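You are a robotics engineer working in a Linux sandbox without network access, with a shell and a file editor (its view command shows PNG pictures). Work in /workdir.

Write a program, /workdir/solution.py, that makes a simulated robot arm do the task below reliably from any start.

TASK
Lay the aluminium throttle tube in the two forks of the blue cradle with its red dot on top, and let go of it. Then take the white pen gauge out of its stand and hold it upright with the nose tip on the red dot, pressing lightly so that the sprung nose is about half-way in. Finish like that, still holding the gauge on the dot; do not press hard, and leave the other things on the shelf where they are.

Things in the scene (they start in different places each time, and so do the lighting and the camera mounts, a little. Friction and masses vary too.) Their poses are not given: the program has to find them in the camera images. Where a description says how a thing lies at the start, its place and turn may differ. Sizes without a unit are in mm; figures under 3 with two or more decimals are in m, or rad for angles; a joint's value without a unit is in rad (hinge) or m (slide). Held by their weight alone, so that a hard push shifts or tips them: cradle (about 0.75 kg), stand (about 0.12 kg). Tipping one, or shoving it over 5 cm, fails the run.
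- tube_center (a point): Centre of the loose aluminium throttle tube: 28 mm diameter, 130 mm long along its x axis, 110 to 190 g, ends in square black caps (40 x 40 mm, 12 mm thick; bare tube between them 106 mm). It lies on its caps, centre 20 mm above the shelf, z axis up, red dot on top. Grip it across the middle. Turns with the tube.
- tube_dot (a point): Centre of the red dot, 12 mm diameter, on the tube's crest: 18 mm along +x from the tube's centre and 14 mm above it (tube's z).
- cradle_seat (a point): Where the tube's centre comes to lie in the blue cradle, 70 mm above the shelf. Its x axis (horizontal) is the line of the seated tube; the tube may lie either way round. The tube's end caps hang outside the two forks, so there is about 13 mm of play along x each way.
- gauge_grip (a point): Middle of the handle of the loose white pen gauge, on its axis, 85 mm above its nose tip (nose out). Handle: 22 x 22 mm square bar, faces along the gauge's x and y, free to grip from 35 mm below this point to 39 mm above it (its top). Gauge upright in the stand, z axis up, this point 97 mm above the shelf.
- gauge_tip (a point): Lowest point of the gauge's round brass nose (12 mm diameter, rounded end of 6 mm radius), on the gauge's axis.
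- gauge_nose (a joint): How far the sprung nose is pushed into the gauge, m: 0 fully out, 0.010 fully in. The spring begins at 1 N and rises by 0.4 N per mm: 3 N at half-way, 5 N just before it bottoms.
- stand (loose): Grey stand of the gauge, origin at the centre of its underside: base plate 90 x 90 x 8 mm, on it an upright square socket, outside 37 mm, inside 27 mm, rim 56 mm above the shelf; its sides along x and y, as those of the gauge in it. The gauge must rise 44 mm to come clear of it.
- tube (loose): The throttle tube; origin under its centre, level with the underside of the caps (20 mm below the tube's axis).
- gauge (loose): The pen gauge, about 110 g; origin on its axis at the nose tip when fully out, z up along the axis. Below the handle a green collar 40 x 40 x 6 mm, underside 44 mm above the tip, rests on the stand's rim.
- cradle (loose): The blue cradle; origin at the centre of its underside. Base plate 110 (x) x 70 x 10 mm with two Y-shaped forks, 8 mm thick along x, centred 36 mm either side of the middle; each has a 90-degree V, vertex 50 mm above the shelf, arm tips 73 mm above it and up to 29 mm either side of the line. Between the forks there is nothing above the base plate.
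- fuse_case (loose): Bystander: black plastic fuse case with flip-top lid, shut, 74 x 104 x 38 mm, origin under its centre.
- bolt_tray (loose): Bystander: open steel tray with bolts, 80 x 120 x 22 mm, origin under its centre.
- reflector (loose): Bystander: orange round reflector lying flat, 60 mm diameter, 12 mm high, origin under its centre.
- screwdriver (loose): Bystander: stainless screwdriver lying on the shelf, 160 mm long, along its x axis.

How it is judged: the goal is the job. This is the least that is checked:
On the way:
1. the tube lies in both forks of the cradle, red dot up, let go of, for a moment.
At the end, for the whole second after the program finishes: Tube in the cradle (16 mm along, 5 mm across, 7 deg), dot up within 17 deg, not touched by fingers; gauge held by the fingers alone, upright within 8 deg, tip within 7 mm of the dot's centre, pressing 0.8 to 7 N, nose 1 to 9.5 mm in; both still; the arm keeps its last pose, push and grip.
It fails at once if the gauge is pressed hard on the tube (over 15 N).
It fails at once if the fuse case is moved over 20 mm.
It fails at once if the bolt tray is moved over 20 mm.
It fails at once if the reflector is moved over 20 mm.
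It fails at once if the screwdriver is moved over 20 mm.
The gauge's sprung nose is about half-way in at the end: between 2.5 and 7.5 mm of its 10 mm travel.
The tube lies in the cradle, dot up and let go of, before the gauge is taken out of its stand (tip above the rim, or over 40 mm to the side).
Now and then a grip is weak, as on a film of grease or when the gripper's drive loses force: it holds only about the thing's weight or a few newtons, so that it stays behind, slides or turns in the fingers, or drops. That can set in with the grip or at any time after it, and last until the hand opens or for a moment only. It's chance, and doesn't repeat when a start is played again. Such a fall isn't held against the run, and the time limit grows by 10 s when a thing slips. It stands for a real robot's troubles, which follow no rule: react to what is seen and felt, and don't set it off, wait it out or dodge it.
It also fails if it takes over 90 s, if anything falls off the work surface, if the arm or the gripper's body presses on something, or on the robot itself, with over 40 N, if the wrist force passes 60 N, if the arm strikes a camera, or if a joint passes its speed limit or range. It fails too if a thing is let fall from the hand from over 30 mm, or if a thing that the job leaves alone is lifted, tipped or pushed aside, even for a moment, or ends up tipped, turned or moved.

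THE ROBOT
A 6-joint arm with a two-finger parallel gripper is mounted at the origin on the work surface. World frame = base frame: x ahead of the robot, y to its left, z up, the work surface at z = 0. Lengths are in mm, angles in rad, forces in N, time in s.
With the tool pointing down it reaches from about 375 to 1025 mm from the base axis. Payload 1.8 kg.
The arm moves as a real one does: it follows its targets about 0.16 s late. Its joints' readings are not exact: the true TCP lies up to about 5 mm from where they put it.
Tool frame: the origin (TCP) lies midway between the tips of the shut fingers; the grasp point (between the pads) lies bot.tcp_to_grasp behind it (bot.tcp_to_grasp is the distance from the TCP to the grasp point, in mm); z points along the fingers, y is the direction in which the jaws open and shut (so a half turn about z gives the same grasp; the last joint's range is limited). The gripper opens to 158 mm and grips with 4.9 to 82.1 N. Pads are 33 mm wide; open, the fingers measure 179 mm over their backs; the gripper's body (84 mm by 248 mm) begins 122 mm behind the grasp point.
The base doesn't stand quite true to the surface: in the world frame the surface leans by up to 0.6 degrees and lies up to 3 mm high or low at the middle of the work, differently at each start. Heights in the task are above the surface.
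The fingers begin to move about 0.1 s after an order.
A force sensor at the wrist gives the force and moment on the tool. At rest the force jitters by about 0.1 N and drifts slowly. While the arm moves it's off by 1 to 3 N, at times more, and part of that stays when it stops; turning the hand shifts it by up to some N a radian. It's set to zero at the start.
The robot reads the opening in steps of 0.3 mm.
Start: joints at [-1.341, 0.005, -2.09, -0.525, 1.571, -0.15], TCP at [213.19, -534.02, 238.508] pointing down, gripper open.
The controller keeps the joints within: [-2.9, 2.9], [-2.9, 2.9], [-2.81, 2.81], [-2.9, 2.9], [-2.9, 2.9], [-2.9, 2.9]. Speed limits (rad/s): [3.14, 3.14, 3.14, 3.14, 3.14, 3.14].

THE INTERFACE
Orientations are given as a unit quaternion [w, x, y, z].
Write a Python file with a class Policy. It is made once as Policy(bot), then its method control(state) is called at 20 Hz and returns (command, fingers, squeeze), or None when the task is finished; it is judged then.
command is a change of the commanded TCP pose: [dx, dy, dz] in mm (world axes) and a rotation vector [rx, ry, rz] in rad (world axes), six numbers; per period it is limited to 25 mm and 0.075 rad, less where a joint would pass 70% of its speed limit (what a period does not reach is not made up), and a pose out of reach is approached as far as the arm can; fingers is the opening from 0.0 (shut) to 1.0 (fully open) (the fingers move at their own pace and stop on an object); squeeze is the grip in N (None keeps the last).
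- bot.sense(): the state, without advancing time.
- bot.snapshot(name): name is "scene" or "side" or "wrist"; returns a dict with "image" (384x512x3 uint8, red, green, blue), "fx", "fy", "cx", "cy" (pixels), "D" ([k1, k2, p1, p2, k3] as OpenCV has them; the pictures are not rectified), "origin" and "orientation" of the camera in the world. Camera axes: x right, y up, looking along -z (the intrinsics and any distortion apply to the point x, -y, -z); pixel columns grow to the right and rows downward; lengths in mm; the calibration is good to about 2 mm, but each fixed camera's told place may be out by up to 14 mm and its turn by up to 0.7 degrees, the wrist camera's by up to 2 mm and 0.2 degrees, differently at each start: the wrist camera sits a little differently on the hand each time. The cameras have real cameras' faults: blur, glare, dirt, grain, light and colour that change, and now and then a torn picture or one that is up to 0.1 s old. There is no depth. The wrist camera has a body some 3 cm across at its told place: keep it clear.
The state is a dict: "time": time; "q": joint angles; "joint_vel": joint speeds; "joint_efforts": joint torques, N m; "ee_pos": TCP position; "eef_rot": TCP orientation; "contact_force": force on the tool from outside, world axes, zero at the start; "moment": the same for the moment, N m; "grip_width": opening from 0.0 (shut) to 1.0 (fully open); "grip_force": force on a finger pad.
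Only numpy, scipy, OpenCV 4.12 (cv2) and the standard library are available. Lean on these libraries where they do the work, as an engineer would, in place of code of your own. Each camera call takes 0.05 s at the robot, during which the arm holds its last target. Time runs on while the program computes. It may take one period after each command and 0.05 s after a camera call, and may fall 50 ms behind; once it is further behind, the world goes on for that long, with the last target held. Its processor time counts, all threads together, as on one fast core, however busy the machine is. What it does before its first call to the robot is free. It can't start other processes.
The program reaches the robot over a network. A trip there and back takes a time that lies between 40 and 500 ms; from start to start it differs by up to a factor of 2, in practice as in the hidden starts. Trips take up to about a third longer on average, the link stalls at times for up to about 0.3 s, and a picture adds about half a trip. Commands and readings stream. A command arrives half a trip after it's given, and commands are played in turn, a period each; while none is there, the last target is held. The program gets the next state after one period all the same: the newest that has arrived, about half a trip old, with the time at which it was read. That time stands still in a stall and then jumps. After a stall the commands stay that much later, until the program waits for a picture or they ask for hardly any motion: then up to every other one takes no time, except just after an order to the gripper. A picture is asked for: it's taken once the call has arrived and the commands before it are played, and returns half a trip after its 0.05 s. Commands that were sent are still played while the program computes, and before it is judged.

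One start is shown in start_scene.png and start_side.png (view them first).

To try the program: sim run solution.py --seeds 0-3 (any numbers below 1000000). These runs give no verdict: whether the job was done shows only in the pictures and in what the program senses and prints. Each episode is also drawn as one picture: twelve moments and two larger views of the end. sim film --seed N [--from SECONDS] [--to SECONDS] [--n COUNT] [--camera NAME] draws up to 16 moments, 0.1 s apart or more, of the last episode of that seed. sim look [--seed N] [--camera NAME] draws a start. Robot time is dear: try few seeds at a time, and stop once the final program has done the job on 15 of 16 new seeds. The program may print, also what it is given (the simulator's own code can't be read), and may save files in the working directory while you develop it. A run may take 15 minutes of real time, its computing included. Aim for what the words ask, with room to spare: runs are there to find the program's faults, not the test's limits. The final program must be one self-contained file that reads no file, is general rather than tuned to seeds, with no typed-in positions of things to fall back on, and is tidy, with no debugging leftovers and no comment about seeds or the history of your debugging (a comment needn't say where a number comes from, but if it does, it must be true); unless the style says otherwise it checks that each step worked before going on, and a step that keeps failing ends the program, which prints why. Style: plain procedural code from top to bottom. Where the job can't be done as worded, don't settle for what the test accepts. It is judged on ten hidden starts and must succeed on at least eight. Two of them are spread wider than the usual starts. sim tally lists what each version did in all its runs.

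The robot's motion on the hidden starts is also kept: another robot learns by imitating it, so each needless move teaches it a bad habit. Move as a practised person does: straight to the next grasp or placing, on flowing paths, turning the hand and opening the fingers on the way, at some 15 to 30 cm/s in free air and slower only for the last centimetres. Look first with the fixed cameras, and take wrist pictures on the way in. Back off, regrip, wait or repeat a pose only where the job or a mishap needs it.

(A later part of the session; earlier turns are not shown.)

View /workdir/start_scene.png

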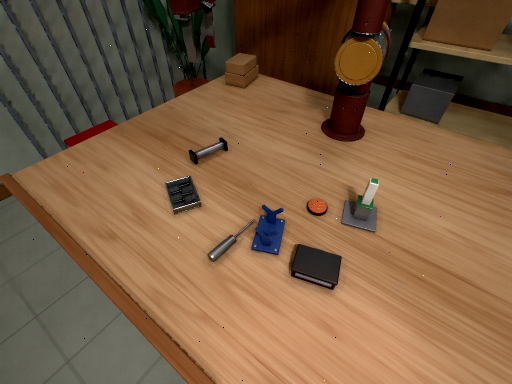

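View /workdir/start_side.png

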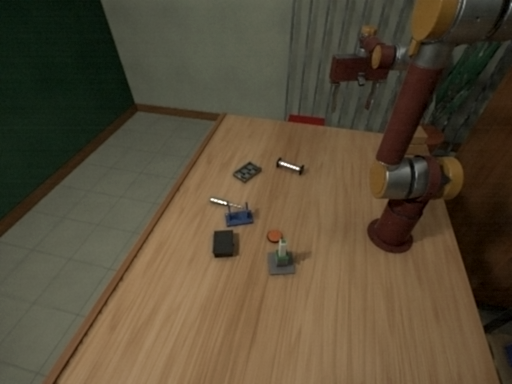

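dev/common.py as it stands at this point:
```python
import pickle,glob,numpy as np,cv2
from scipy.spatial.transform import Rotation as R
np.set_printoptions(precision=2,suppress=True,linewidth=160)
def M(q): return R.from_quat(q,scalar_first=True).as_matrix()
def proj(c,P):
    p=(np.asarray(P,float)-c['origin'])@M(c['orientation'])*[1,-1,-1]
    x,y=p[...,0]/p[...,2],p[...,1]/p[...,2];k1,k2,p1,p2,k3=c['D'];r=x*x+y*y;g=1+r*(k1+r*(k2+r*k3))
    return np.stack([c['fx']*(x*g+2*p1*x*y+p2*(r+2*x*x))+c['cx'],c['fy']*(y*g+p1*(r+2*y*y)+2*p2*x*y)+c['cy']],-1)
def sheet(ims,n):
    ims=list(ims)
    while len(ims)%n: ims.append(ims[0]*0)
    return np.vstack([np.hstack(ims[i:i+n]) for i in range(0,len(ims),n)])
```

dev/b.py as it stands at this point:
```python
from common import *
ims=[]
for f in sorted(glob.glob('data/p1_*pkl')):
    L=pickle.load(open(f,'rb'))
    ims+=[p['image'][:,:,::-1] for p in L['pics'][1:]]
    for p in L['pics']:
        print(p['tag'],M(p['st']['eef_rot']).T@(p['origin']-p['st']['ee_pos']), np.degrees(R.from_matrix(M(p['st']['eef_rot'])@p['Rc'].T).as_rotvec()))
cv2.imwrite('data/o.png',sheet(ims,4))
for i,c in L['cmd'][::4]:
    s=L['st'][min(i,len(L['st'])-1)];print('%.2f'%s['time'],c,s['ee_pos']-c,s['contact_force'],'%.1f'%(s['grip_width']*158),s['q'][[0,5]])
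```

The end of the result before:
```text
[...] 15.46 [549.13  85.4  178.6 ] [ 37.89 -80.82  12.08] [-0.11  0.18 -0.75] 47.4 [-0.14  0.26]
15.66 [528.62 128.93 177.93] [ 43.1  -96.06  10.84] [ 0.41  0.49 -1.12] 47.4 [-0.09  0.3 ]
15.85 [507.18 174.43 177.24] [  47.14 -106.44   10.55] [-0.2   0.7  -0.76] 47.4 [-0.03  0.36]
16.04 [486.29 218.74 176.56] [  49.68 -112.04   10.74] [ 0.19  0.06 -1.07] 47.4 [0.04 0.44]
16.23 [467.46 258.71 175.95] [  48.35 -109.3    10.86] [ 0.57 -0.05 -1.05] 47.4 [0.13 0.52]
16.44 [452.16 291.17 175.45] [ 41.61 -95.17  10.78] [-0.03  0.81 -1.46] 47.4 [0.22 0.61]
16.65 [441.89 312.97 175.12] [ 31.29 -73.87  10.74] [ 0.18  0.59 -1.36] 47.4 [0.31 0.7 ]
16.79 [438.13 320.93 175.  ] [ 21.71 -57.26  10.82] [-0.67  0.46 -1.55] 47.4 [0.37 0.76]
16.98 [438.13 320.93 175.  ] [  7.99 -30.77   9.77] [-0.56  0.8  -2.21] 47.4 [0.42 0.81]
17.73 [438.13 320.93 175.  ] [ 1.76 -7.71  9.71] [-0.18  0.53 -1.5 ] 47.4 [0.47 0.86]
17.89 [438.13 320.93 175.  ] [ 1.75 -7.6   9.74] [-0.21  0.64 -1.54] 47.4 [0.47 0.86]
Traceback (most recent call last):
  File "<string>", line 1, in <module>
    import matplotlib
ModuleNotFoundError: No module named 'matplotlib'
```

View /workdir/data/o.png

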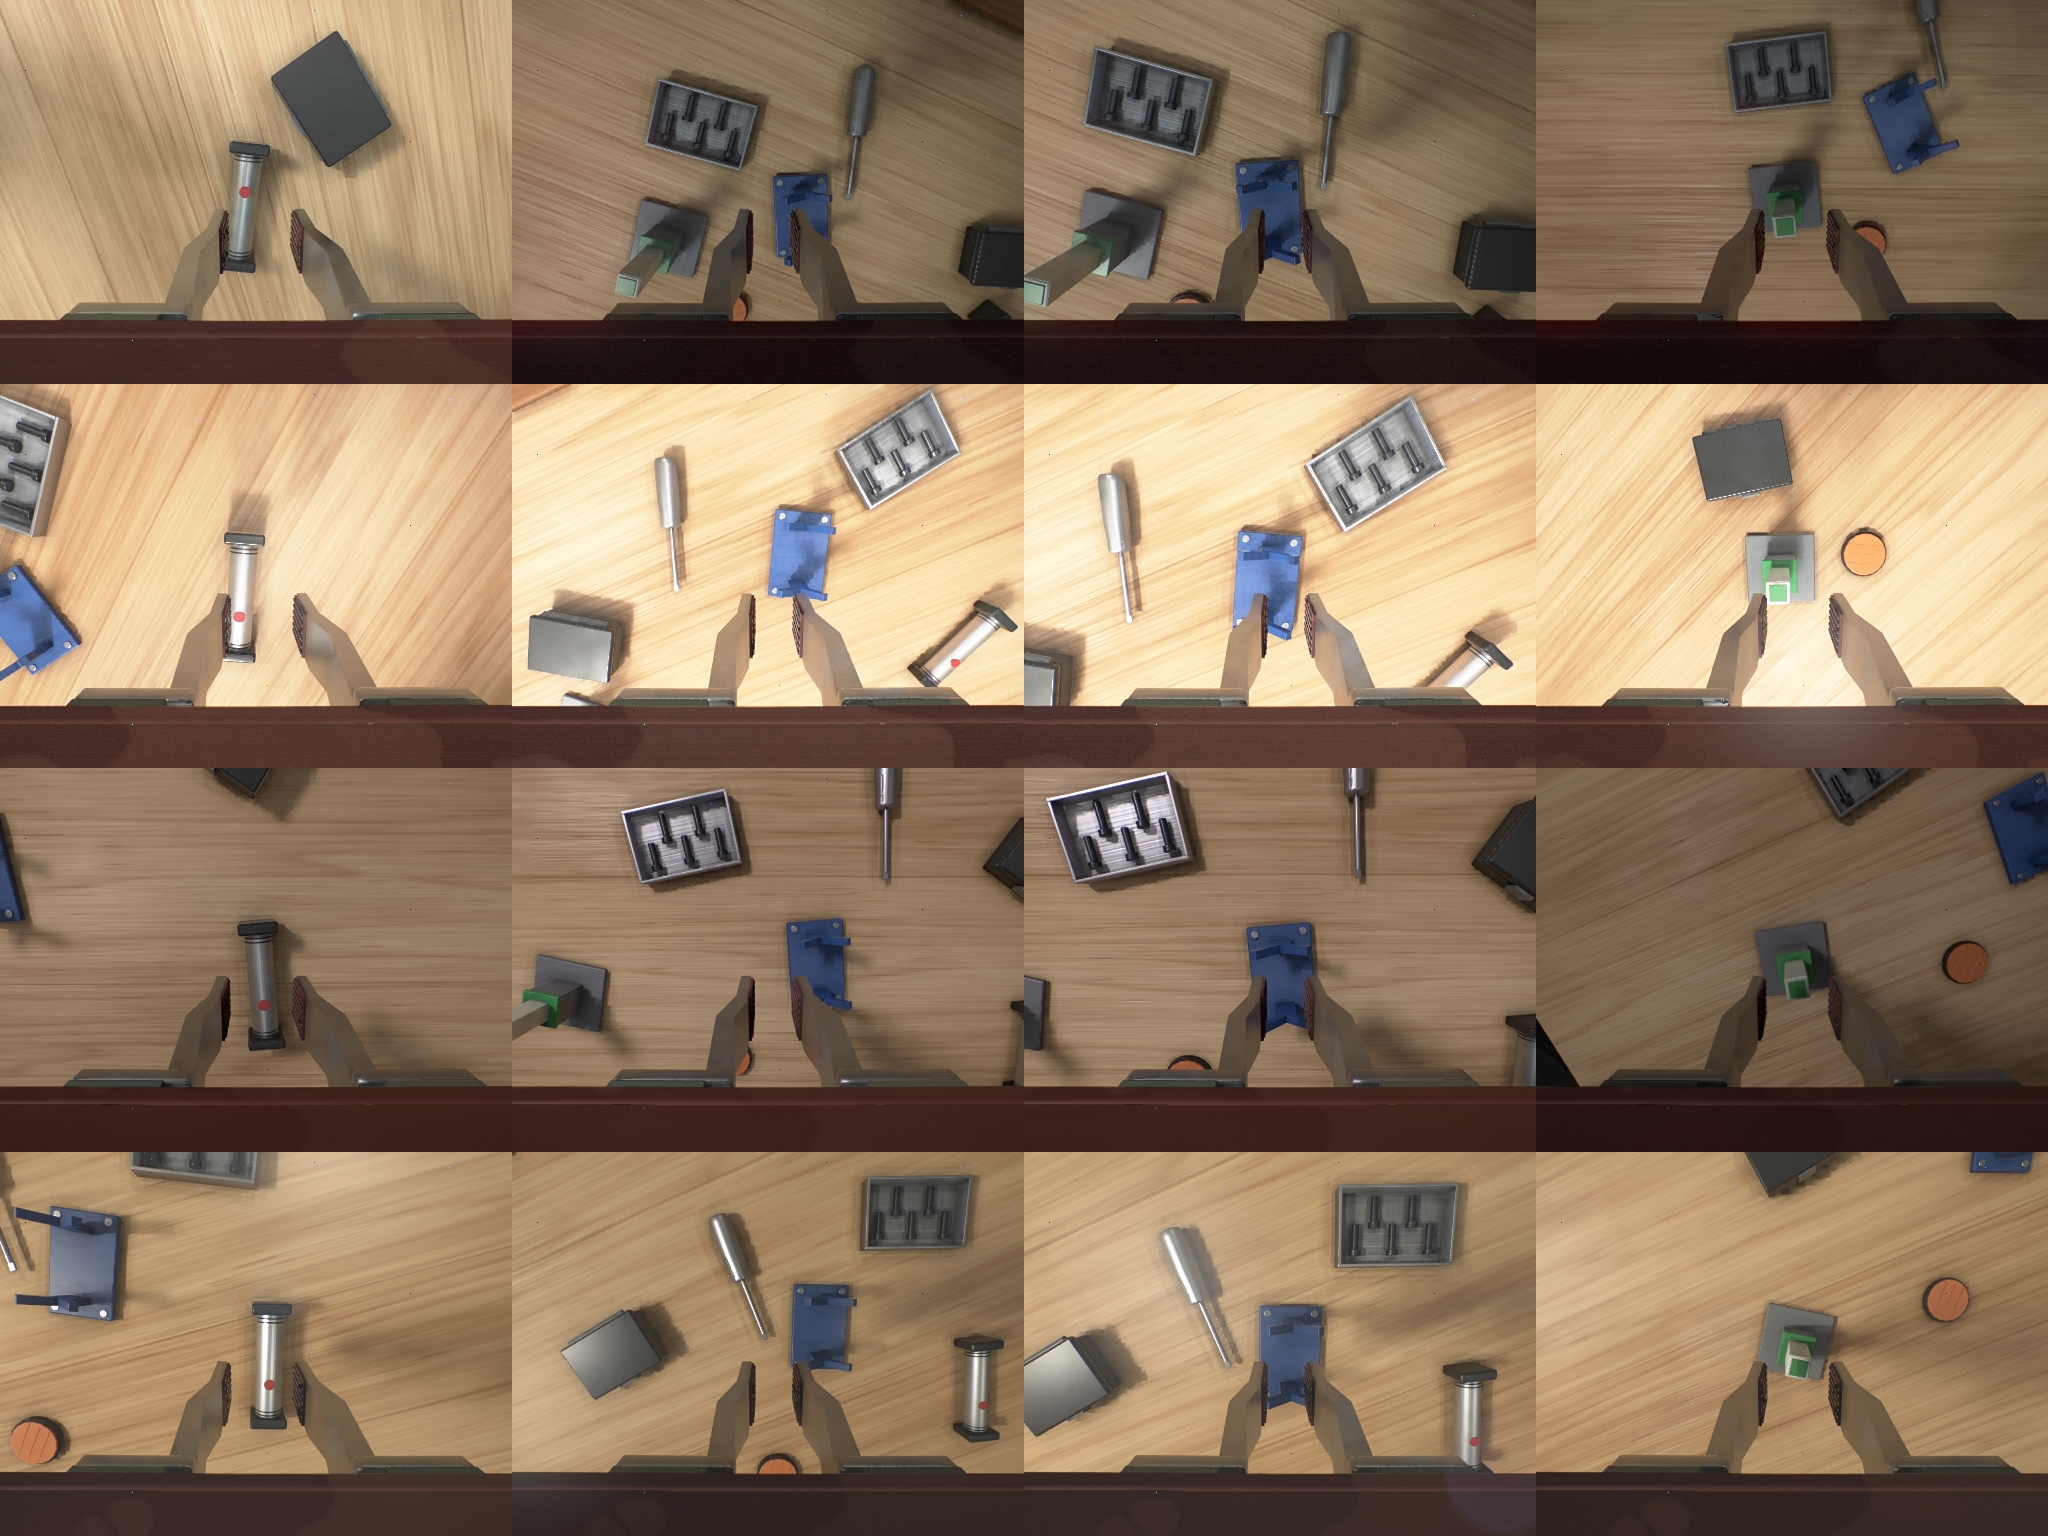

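```bash
cd /workdir; cat > dev/b.py <<'E'
from common import *
for f in sorted(glob.glob('data/p0_*pkl')):
    s=pickle.load(open(f,'rb'))['st'];print(s['ee_pos'],s['q'])
for f in sorted(glob.glob('data/p1_*pkl')):
    L=pickle.load(open(f,'rb'));print(f)
    for s in L['st'][:8:2]: print(s['time'],s['ee_pos'],s['q']*100)
    print('cmd0',L['cmd'][0][1],'end offset',L['st'][-1]['ee_pos']-L['cmd'][-1][1], L['pics'][3]['st']['ee_pos'])
    t=[s['time'] for s in L['st']];F=np.array([s['contact_force'][2] for s in L['st']]);Z=np.array([s['ee_pos'][2] for s in L['st']])
    i=[k for k,s in enumerate(L['st']) if s['time']<L['pics'][3]['st']['time']][-1]
    print(F[i-100:i]);print(Z[i-100:i])
L=pickle.load(open(sorted(glob.glob('data/p1_*pkl'))[1],'rb'))
ims=[cv2.resize(L['pics'][k]['image'][110:330,170:370,::-1],None,fx=4,fy=4,interpolation=cv2.INTER_CUBIC) for k in (1,2,4)]
L=pickle.load(open(sorted(glob.glob('data/p1_*pkl'))[3],'rb'))
ims+=[cv2.resize(L['pics'][k]['image'][y:y+220,x:x+200,::-1],None,fx=4,fy=4,interpolation=cv2.INTER_CUBIC) for k,x,y in ((1,0,20),(1,170,110),(4,170,110))]
cv2.imwrite('data/o.png',sheet(ims,3))
E
python3 dev/b.py
```

View /workdir/data/o.png

```text
[ 211.71 -527.3   231.89] [-1.34  0.01 -2.1  -0.52  1.57 -0.15]
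[ 211.62 -527.34  231.9 ] [-1.34  0.01 -2.1  -0.52  1.57 -0.15]
[ 211.76 -527.28  229.66] [-1.34  0.01 -2.1  -0.52  1.57 -0.15]
[ 212.82 -531.87  237.04] [-1.34  0.01 -2.09 -0.52  1.57 -0.15]
[ 211.66 -527.33  229.65] [-1.34  0.01 -2.1  -0.52  1.57 -0.15]
[ 211.72 -527.28  231.88] [-1.34  0.01 -2.1  -0.52  1.57 -0.15]
[ 212.68 -531.92  237.05] [-1.34  0.01 -2.09 -0.52  1.57 -0.15]
[ 212.8  -531.87  237.04] [-1.34  0.01 -2.09 -0.52  1.57 -0.15]
[ 212.7  -531.91  237.04] [-1.34  0.01 -2.09 -0.52  1.57 -0.15]
[ 211.62 -527.35  231.91] [-1.34  0.01 -2.1  -0.52  1.57 -0.15]
[ 211.65 -527.32  231.89] [-1.34  0.01 -2.1  -0.52  1.57 -0.15]
[ 212.69 -531.44  234.07] [-1.34  0.01 -2.09 -0.52  1.57 -0.15]
[ 211.72 -527.34  231.92] [-1.34  0.01 -2.1  -0.52  1.57 -0.15]
[ 211.65 -527.32  231.89] [-1.34  0.01 -2.1  -0.52  1.57 -0.15]
[ 211.71 -527.32  231.91] [-1.34  0.01 -2.1  -0.52  1.57 -0.15]
[ 211.76 -527.28  229.66] [-1.34  0.01 -2.1  -0.52  1.57 -0.15]
data/p1_3027.pkl
0.0 [ 211.62 -527.34  231.9 ] [-134.15    0.56 -209.97  -51.87  157.08  -15.05]
1.175 [ 211.55 -527.23  231.75] [-134.16    0.56 -209.99  -51.86  157.07  -15.05]
1.2667 [ 211.53 -527.2   231.7 ] [-134.16    0.57 -210.    -51.85  157.07  -15.05]
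1.3667 [ 211.55 -527.22  231.74] [-134.16    0.56 -209.99  -51.86  157.08  -15.05]
cmd0 [ 211.73 -527.1   231.72] end offset [ 1.73 -7.12  6.76] [626.3   41.79 116.77]
[-0.1  -0.02 -0.26  0.23  1.08  0.75 -0.75 -1.01 -0.72 -0.84 -0.69 -0.29 -0.1   0.18  0.18  0.11 -0.12 -0.42 -0.13 -0.19 -0.23 -0.03  0.05  0.09  0.04  0.06
  0.18  0.13  0.07  0.06  0.04  0.01 -0.05  0.14 -0.02  0.14  0.26 -0.22 -0.17 -0.11 -0.04 -0.06  0.07  0.01 -0.17 -0.24 -0.39 -0.22 -0.42 -0.54 -0.53 -0.21
 -0.38 -0.21 -0.11  0.05 -0.02  0.05 -0.16 -0.29 -0.43 -0.29 -0.26 -0.26 -0.26 -0.27 -0.29  0.01 -0.15 -0.02 -0.09 -0.06 -0.19 -0.14  0.06 -0.15 -0.39 -0.49
 -0.46 -0.28 -0.07 -0.15 -0.25 -0.32 -0.4  -0.43 -0.41 -0.4  -0.39 -0.43 -0.44 -0.33 -0.3  -0.36 -0.3  -0.3  -0.27 -0.31 -0.29 -0.29]
[166.68 166.49 165.84 165.28 163.5  159.62 147.82 143.35 140.03 137.87 136.91 136.88 137.21 137.36 137.36 137.38 137.28 137.08 136.94 136.92 136.88 136.85
 136.84 136.82 136.82 136.81 136.81 136.81 136.8  136.8  136.8  136.79 136.79 136.81 136.89 137.01 136.93 136.22 135.86 135.7  135.51 135.28 135.   134.68
 134.34 133.94 133.58 133.13 132.74 132.32 131.74 131.3  130.85 130.54 130.07 129.59 129.11 128.62 128.13 127.57 127.25 126.94 126.55 126.04 125.95 125.49
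 124.96 124.31 123.84 123.37 122.59 122.14 121.7  121.27 120.85 120.45 120.07 119.69 119.34 119.   118.68 118.39 118.12 118.07 117.71 117.5  117.31 117.21
 117.07 116.96 116.85 116.81 116.8  116.8  116.81 116.8  116.8  116.79 116.79 116.79]
data/p1_3028.pkl
0.0 [ 211.71 -527.3   231.89] [-134.14    0.56 -209.98  -51.87  157.09  -15.05]
1.1083 [ 211.63 -527.21  231.75] [-134.15    0.56 -209.99  -51.86  157.08  -15.05]
1.25 [ 211.61 -527.13  231.66] [-134.15    0.57 -210.    -51.85  157.08  -15.05]
1.3417 [ 211.63 -527.21  231.75] [-134.15    0.56 -209.99  -51.86  157.08  -15.05]
cmd0 [ 211.97 -526.65  231.59] end offset [ 1.35 -7.26  6.59] [ 624.16 -103.49  116.9 ]
[ 0.34  0.98 -0.17  0.68  0.56 -0.39 -1.39 -1.62 -1.21 -0.93 -0.93 -0.48 -0.06 -0.24 -0.4  -0.55 -0.46 -0.3  -0.23 -0.36 -0.23 -0.24 -0.25 -0.2  -0.25 -0.16
 -0.17 -0.27 -0.21 -0.22 -0.27 -0.37 -0.24 -0.18 -0.21  0.02  0.07 -0.22 -0.59 -0.57 -0.47 -0.5  -0.58 -0.41 -0.63 -0.68 -0.61 -0.67 -0.62 -0.59 -0.56 -0.52
 -0.36 -0.07 -0.11 -0.25 -0.15 -0.39 -0.38 -0.5  -0.47 -0.54 -0.39 -0.49 -0.55 -0.35 -0.32 -0.32 -0.41 -0.34 -0.45 -0.35 -0.22 -0.44 -0.45 -0.2  -0.25 -0.18
 -0.31 -0.23 -0.25 -0.24 -0.31 -0.15 -0.22 -0.37 -0.36 -0.28 -0.29 -0.36 -0.28 -0.26 -0.21 -0.31 -0.3  -0.25 -0.3  -0.22 -0.2  -0.15]
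[166.45 165.4  163.08 158.37 155.05 148.34 143.29 139.55 137.45 136.87 136.87 137.18 137.39 137.37 137.17 137.02 136.99 136.99 136.98 136.95 136.92 136.9
 136.89 136.88 136.88 136.88 136.88 136.9  137.03 137.13 137.08 137.03 137.06 137.12 137.09 136.99 136.74 136.13 135.67 135.45 135.33 135.13 134.93 134.64
 134.26 133.9  133.54 133.16 132.62 132.2  131.68 131.24 130.91 130.67 130.31 129.96 129.73 129.22 128.71 127.71 127.39 126.89 126.39 125.89 125.4  124.74
 124.26 123.78 123.31 122.84 122.31 121.87 121.44 121.02 120.61 120.41 120.09 119.72 119.26 118.93 118.62 118.34 118.08 117.76 117.56 117.4  117.24 117.07
 116.91 116.87 116.87 116.89 116.9  116.89 116.89 116.9  116.9  116.89 116.89 116.9 ]
data/p1_3029.pkl
0.0 [ 212.82 -531.87  237.04] [-134.14    0.55 -209.05  -51.83  157.1   -15.05]
0.8833 [ 212.82 -531.98  237.17] [-134.14    0.55 -209.03  -51.83  157.09  -15.05]
0.9917 [ 212.81 -531.99  237.17] [-134.14    0.55 -209.03  -51.83  157.09  -15.05]
1.05 [ 212.82 -531.98  237.17] [-134.14    0.55 -209.03  -51.83  157.09  -15.05]
cmd0 [ 213.14 -531.53  237.11] end offset [ 0.44 -2.14  1.35] [547.05  51.27 111.37]
[-0.24  0.26  0.89  0.15 -0.16 -0.93 -0.42 -0.81 -1.37 -1.38 -1.04 -0.67 -0.28 -0.25 -0.4  -0.37 -0.37 -0.39 -0.35 -0.38 -0.27 -0.29 -0.4  -0.39 -0.39 -0.32
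 -0.25 -0.3  -0.21 -0.33 -0.35 -0.41 -0.38 -0.03 -0.29 -0.57 -0.56 -0.61 -0.48 -0.45 -0.3  -0.21 -0.32 -0.33 -0.27 -0.51 -0.43 -0.21 -0.58 -0.68 -0.36 -0.63
 -0.52 -0.63 -0.42 -0.51 -0.42 -0.61 -0.5  -0.65 -0.62 -0.45 -0.54 -0.53 -0.47 -0.48 -0.31 -0.56 -0.25 -0.37 -0.22 -0.3  -0.44 -0.38 -0.61 -0.53 -0.35 -0.51
 -0.39 -0.27 -0.49 -0.47 -0.58 -0.58 -0.56 -0.51 -0.41 -0.42 -0.62 -0.46 -0.47 -0.57 -0.54 -0.56 -0.47 -0.57 -0.57 -0.51 -0.5  -0.47]
[159.9  158.93 156.14 154.81 150.81 145.61 136.26 133.92 132.06 131.86 131.37 131.47 131.84 131.66 131.56 131.53 131.52 131.5  131.47 131.45 131.44 131.44
 131.43 131.43 131.42 131.41 131.42 131.41 131.41 131.4  131.38 131.35 131.3  131.24 131.08 130.74 130.5  130.23 130.   129.69 129.45 129.24 128.91 128.69
 128.33 128.09 127.37 126.96 126.53 126.17 125.72 125.44 125.06 124.65 124.18 123.44 122.94 122.36 121.87 121.54 121.04 120.45 119.96 119.79 119.3  118.82
 118.66 118.18 117.09 116.57 116.13 115.77 115.36 114.89 114.51 114.08 113.74 113.46 113.15 112.82 112.55 112.32 112.1  112.1  111.88 111.72 111.54 111.44
 111.37 111.35 111.36 111.37 111.37 111.37 111.37 111.37 111.37 111.37 111.37 111.37]
data/p1_3031.pkl
0.0 [ 211.76 -527.28  229.66] [-134.13    1.   -209.94  -51.92  157.1   -15.05]
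0.9333 [ 211.61 -526.94  229.17] [-134.14    1.03 -209.99  -51.88  157.09  -15.05]
1.0417 [ 211.49 -526.53  228.63] [-134.14    1.06 -210.04  -51.84  157.09  -15.05]
1.1417 [ 211.58 -526.91  229.13] [-134.14    1.04 -209.99  -51.88  157.09  -15.05]
cmd0 [ 211.78 -526.2   228.7 ] end offset [ 1.72 -7.53  9.76] [594.02 -14.04 119.81]
[-0.8  -0.68 -0.12 -0.28 -1.3  -2.16 -1.49 -2.24 -1.7  -1.67 -1.54 -1.36 -1.34 -1.31 -1.26 -1.3  -1.19 -1.19 -1.25 -1.25 -1.25 -1.18 -1.31 -1.19 -1.27 -1.27
 -1.33 -1.28 -1.38 -1.37 -1.28 -1.4  -1.48 -1.35 -1.08 -1.5  -1.52 -1.44 -1.38 -1.3  -1.32 -1.28 -1.24 -1.12 -1.12 -1.29 -1.28 -1.18 -1.17 -1.32 -1.   -0.82
 -0.81 -0.9  -1.22 -1.03 -1.42 -1.4  -1.43 -1.4  -1.08 -1.08 -1.05 -0.89 -0.95 -0.91 -1.19 -1.34 -1.54 -1.54 -1.2  -1.29 -1.23 -1.16 -1.16 -1.12 -1.23 -1.36
 -1.45 -1.17 -1.   -1.1  -1.1  -0.96 -1.19 -1.09 -1.08 -1.09 -1.17 -1.12 -1.27 -1.23 -1.2  -1.29 -1.08 -1.2  -1.18 -1.19 -1.13 -1.15]
[168.68 165.14 161.66 158.58 153.44 148.57 144.58 140.77 139.8  139.78 140.1  140.28 140.21 140.   139.94 139.94 139.94 139.92 139.89 139.89 139.89 139.86
 139.86 139.85 139.85 139.85 139.85 139.85 139.84 139.84 139.84 139.86 139.87 139.87 139.81 139.27 138.97 138.75 138.55 138.26 137.98 137.72 137.4  137.11
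 137.11 136.76 136.39 135.53 135.25 134.82 134.15 133.69 133.61 133.38 132.91 131.78 131.29 130.8  130.41 129.95 129.48 129.48 129.15 128.65 127.41 126.93
 126.45 125.98 125.52 125.14 124.7  124.28 123.86 123.52 123.52 123.26 122.88 122.23 121.79 121.48 121.16 120.9  120.64 120.44 120.31 120.18 120.04 119.95
 119.84 119.79 119.8  119.81 119.81 119.8  119.81 119.81 119.8  119.8  119.81 119.81]
```

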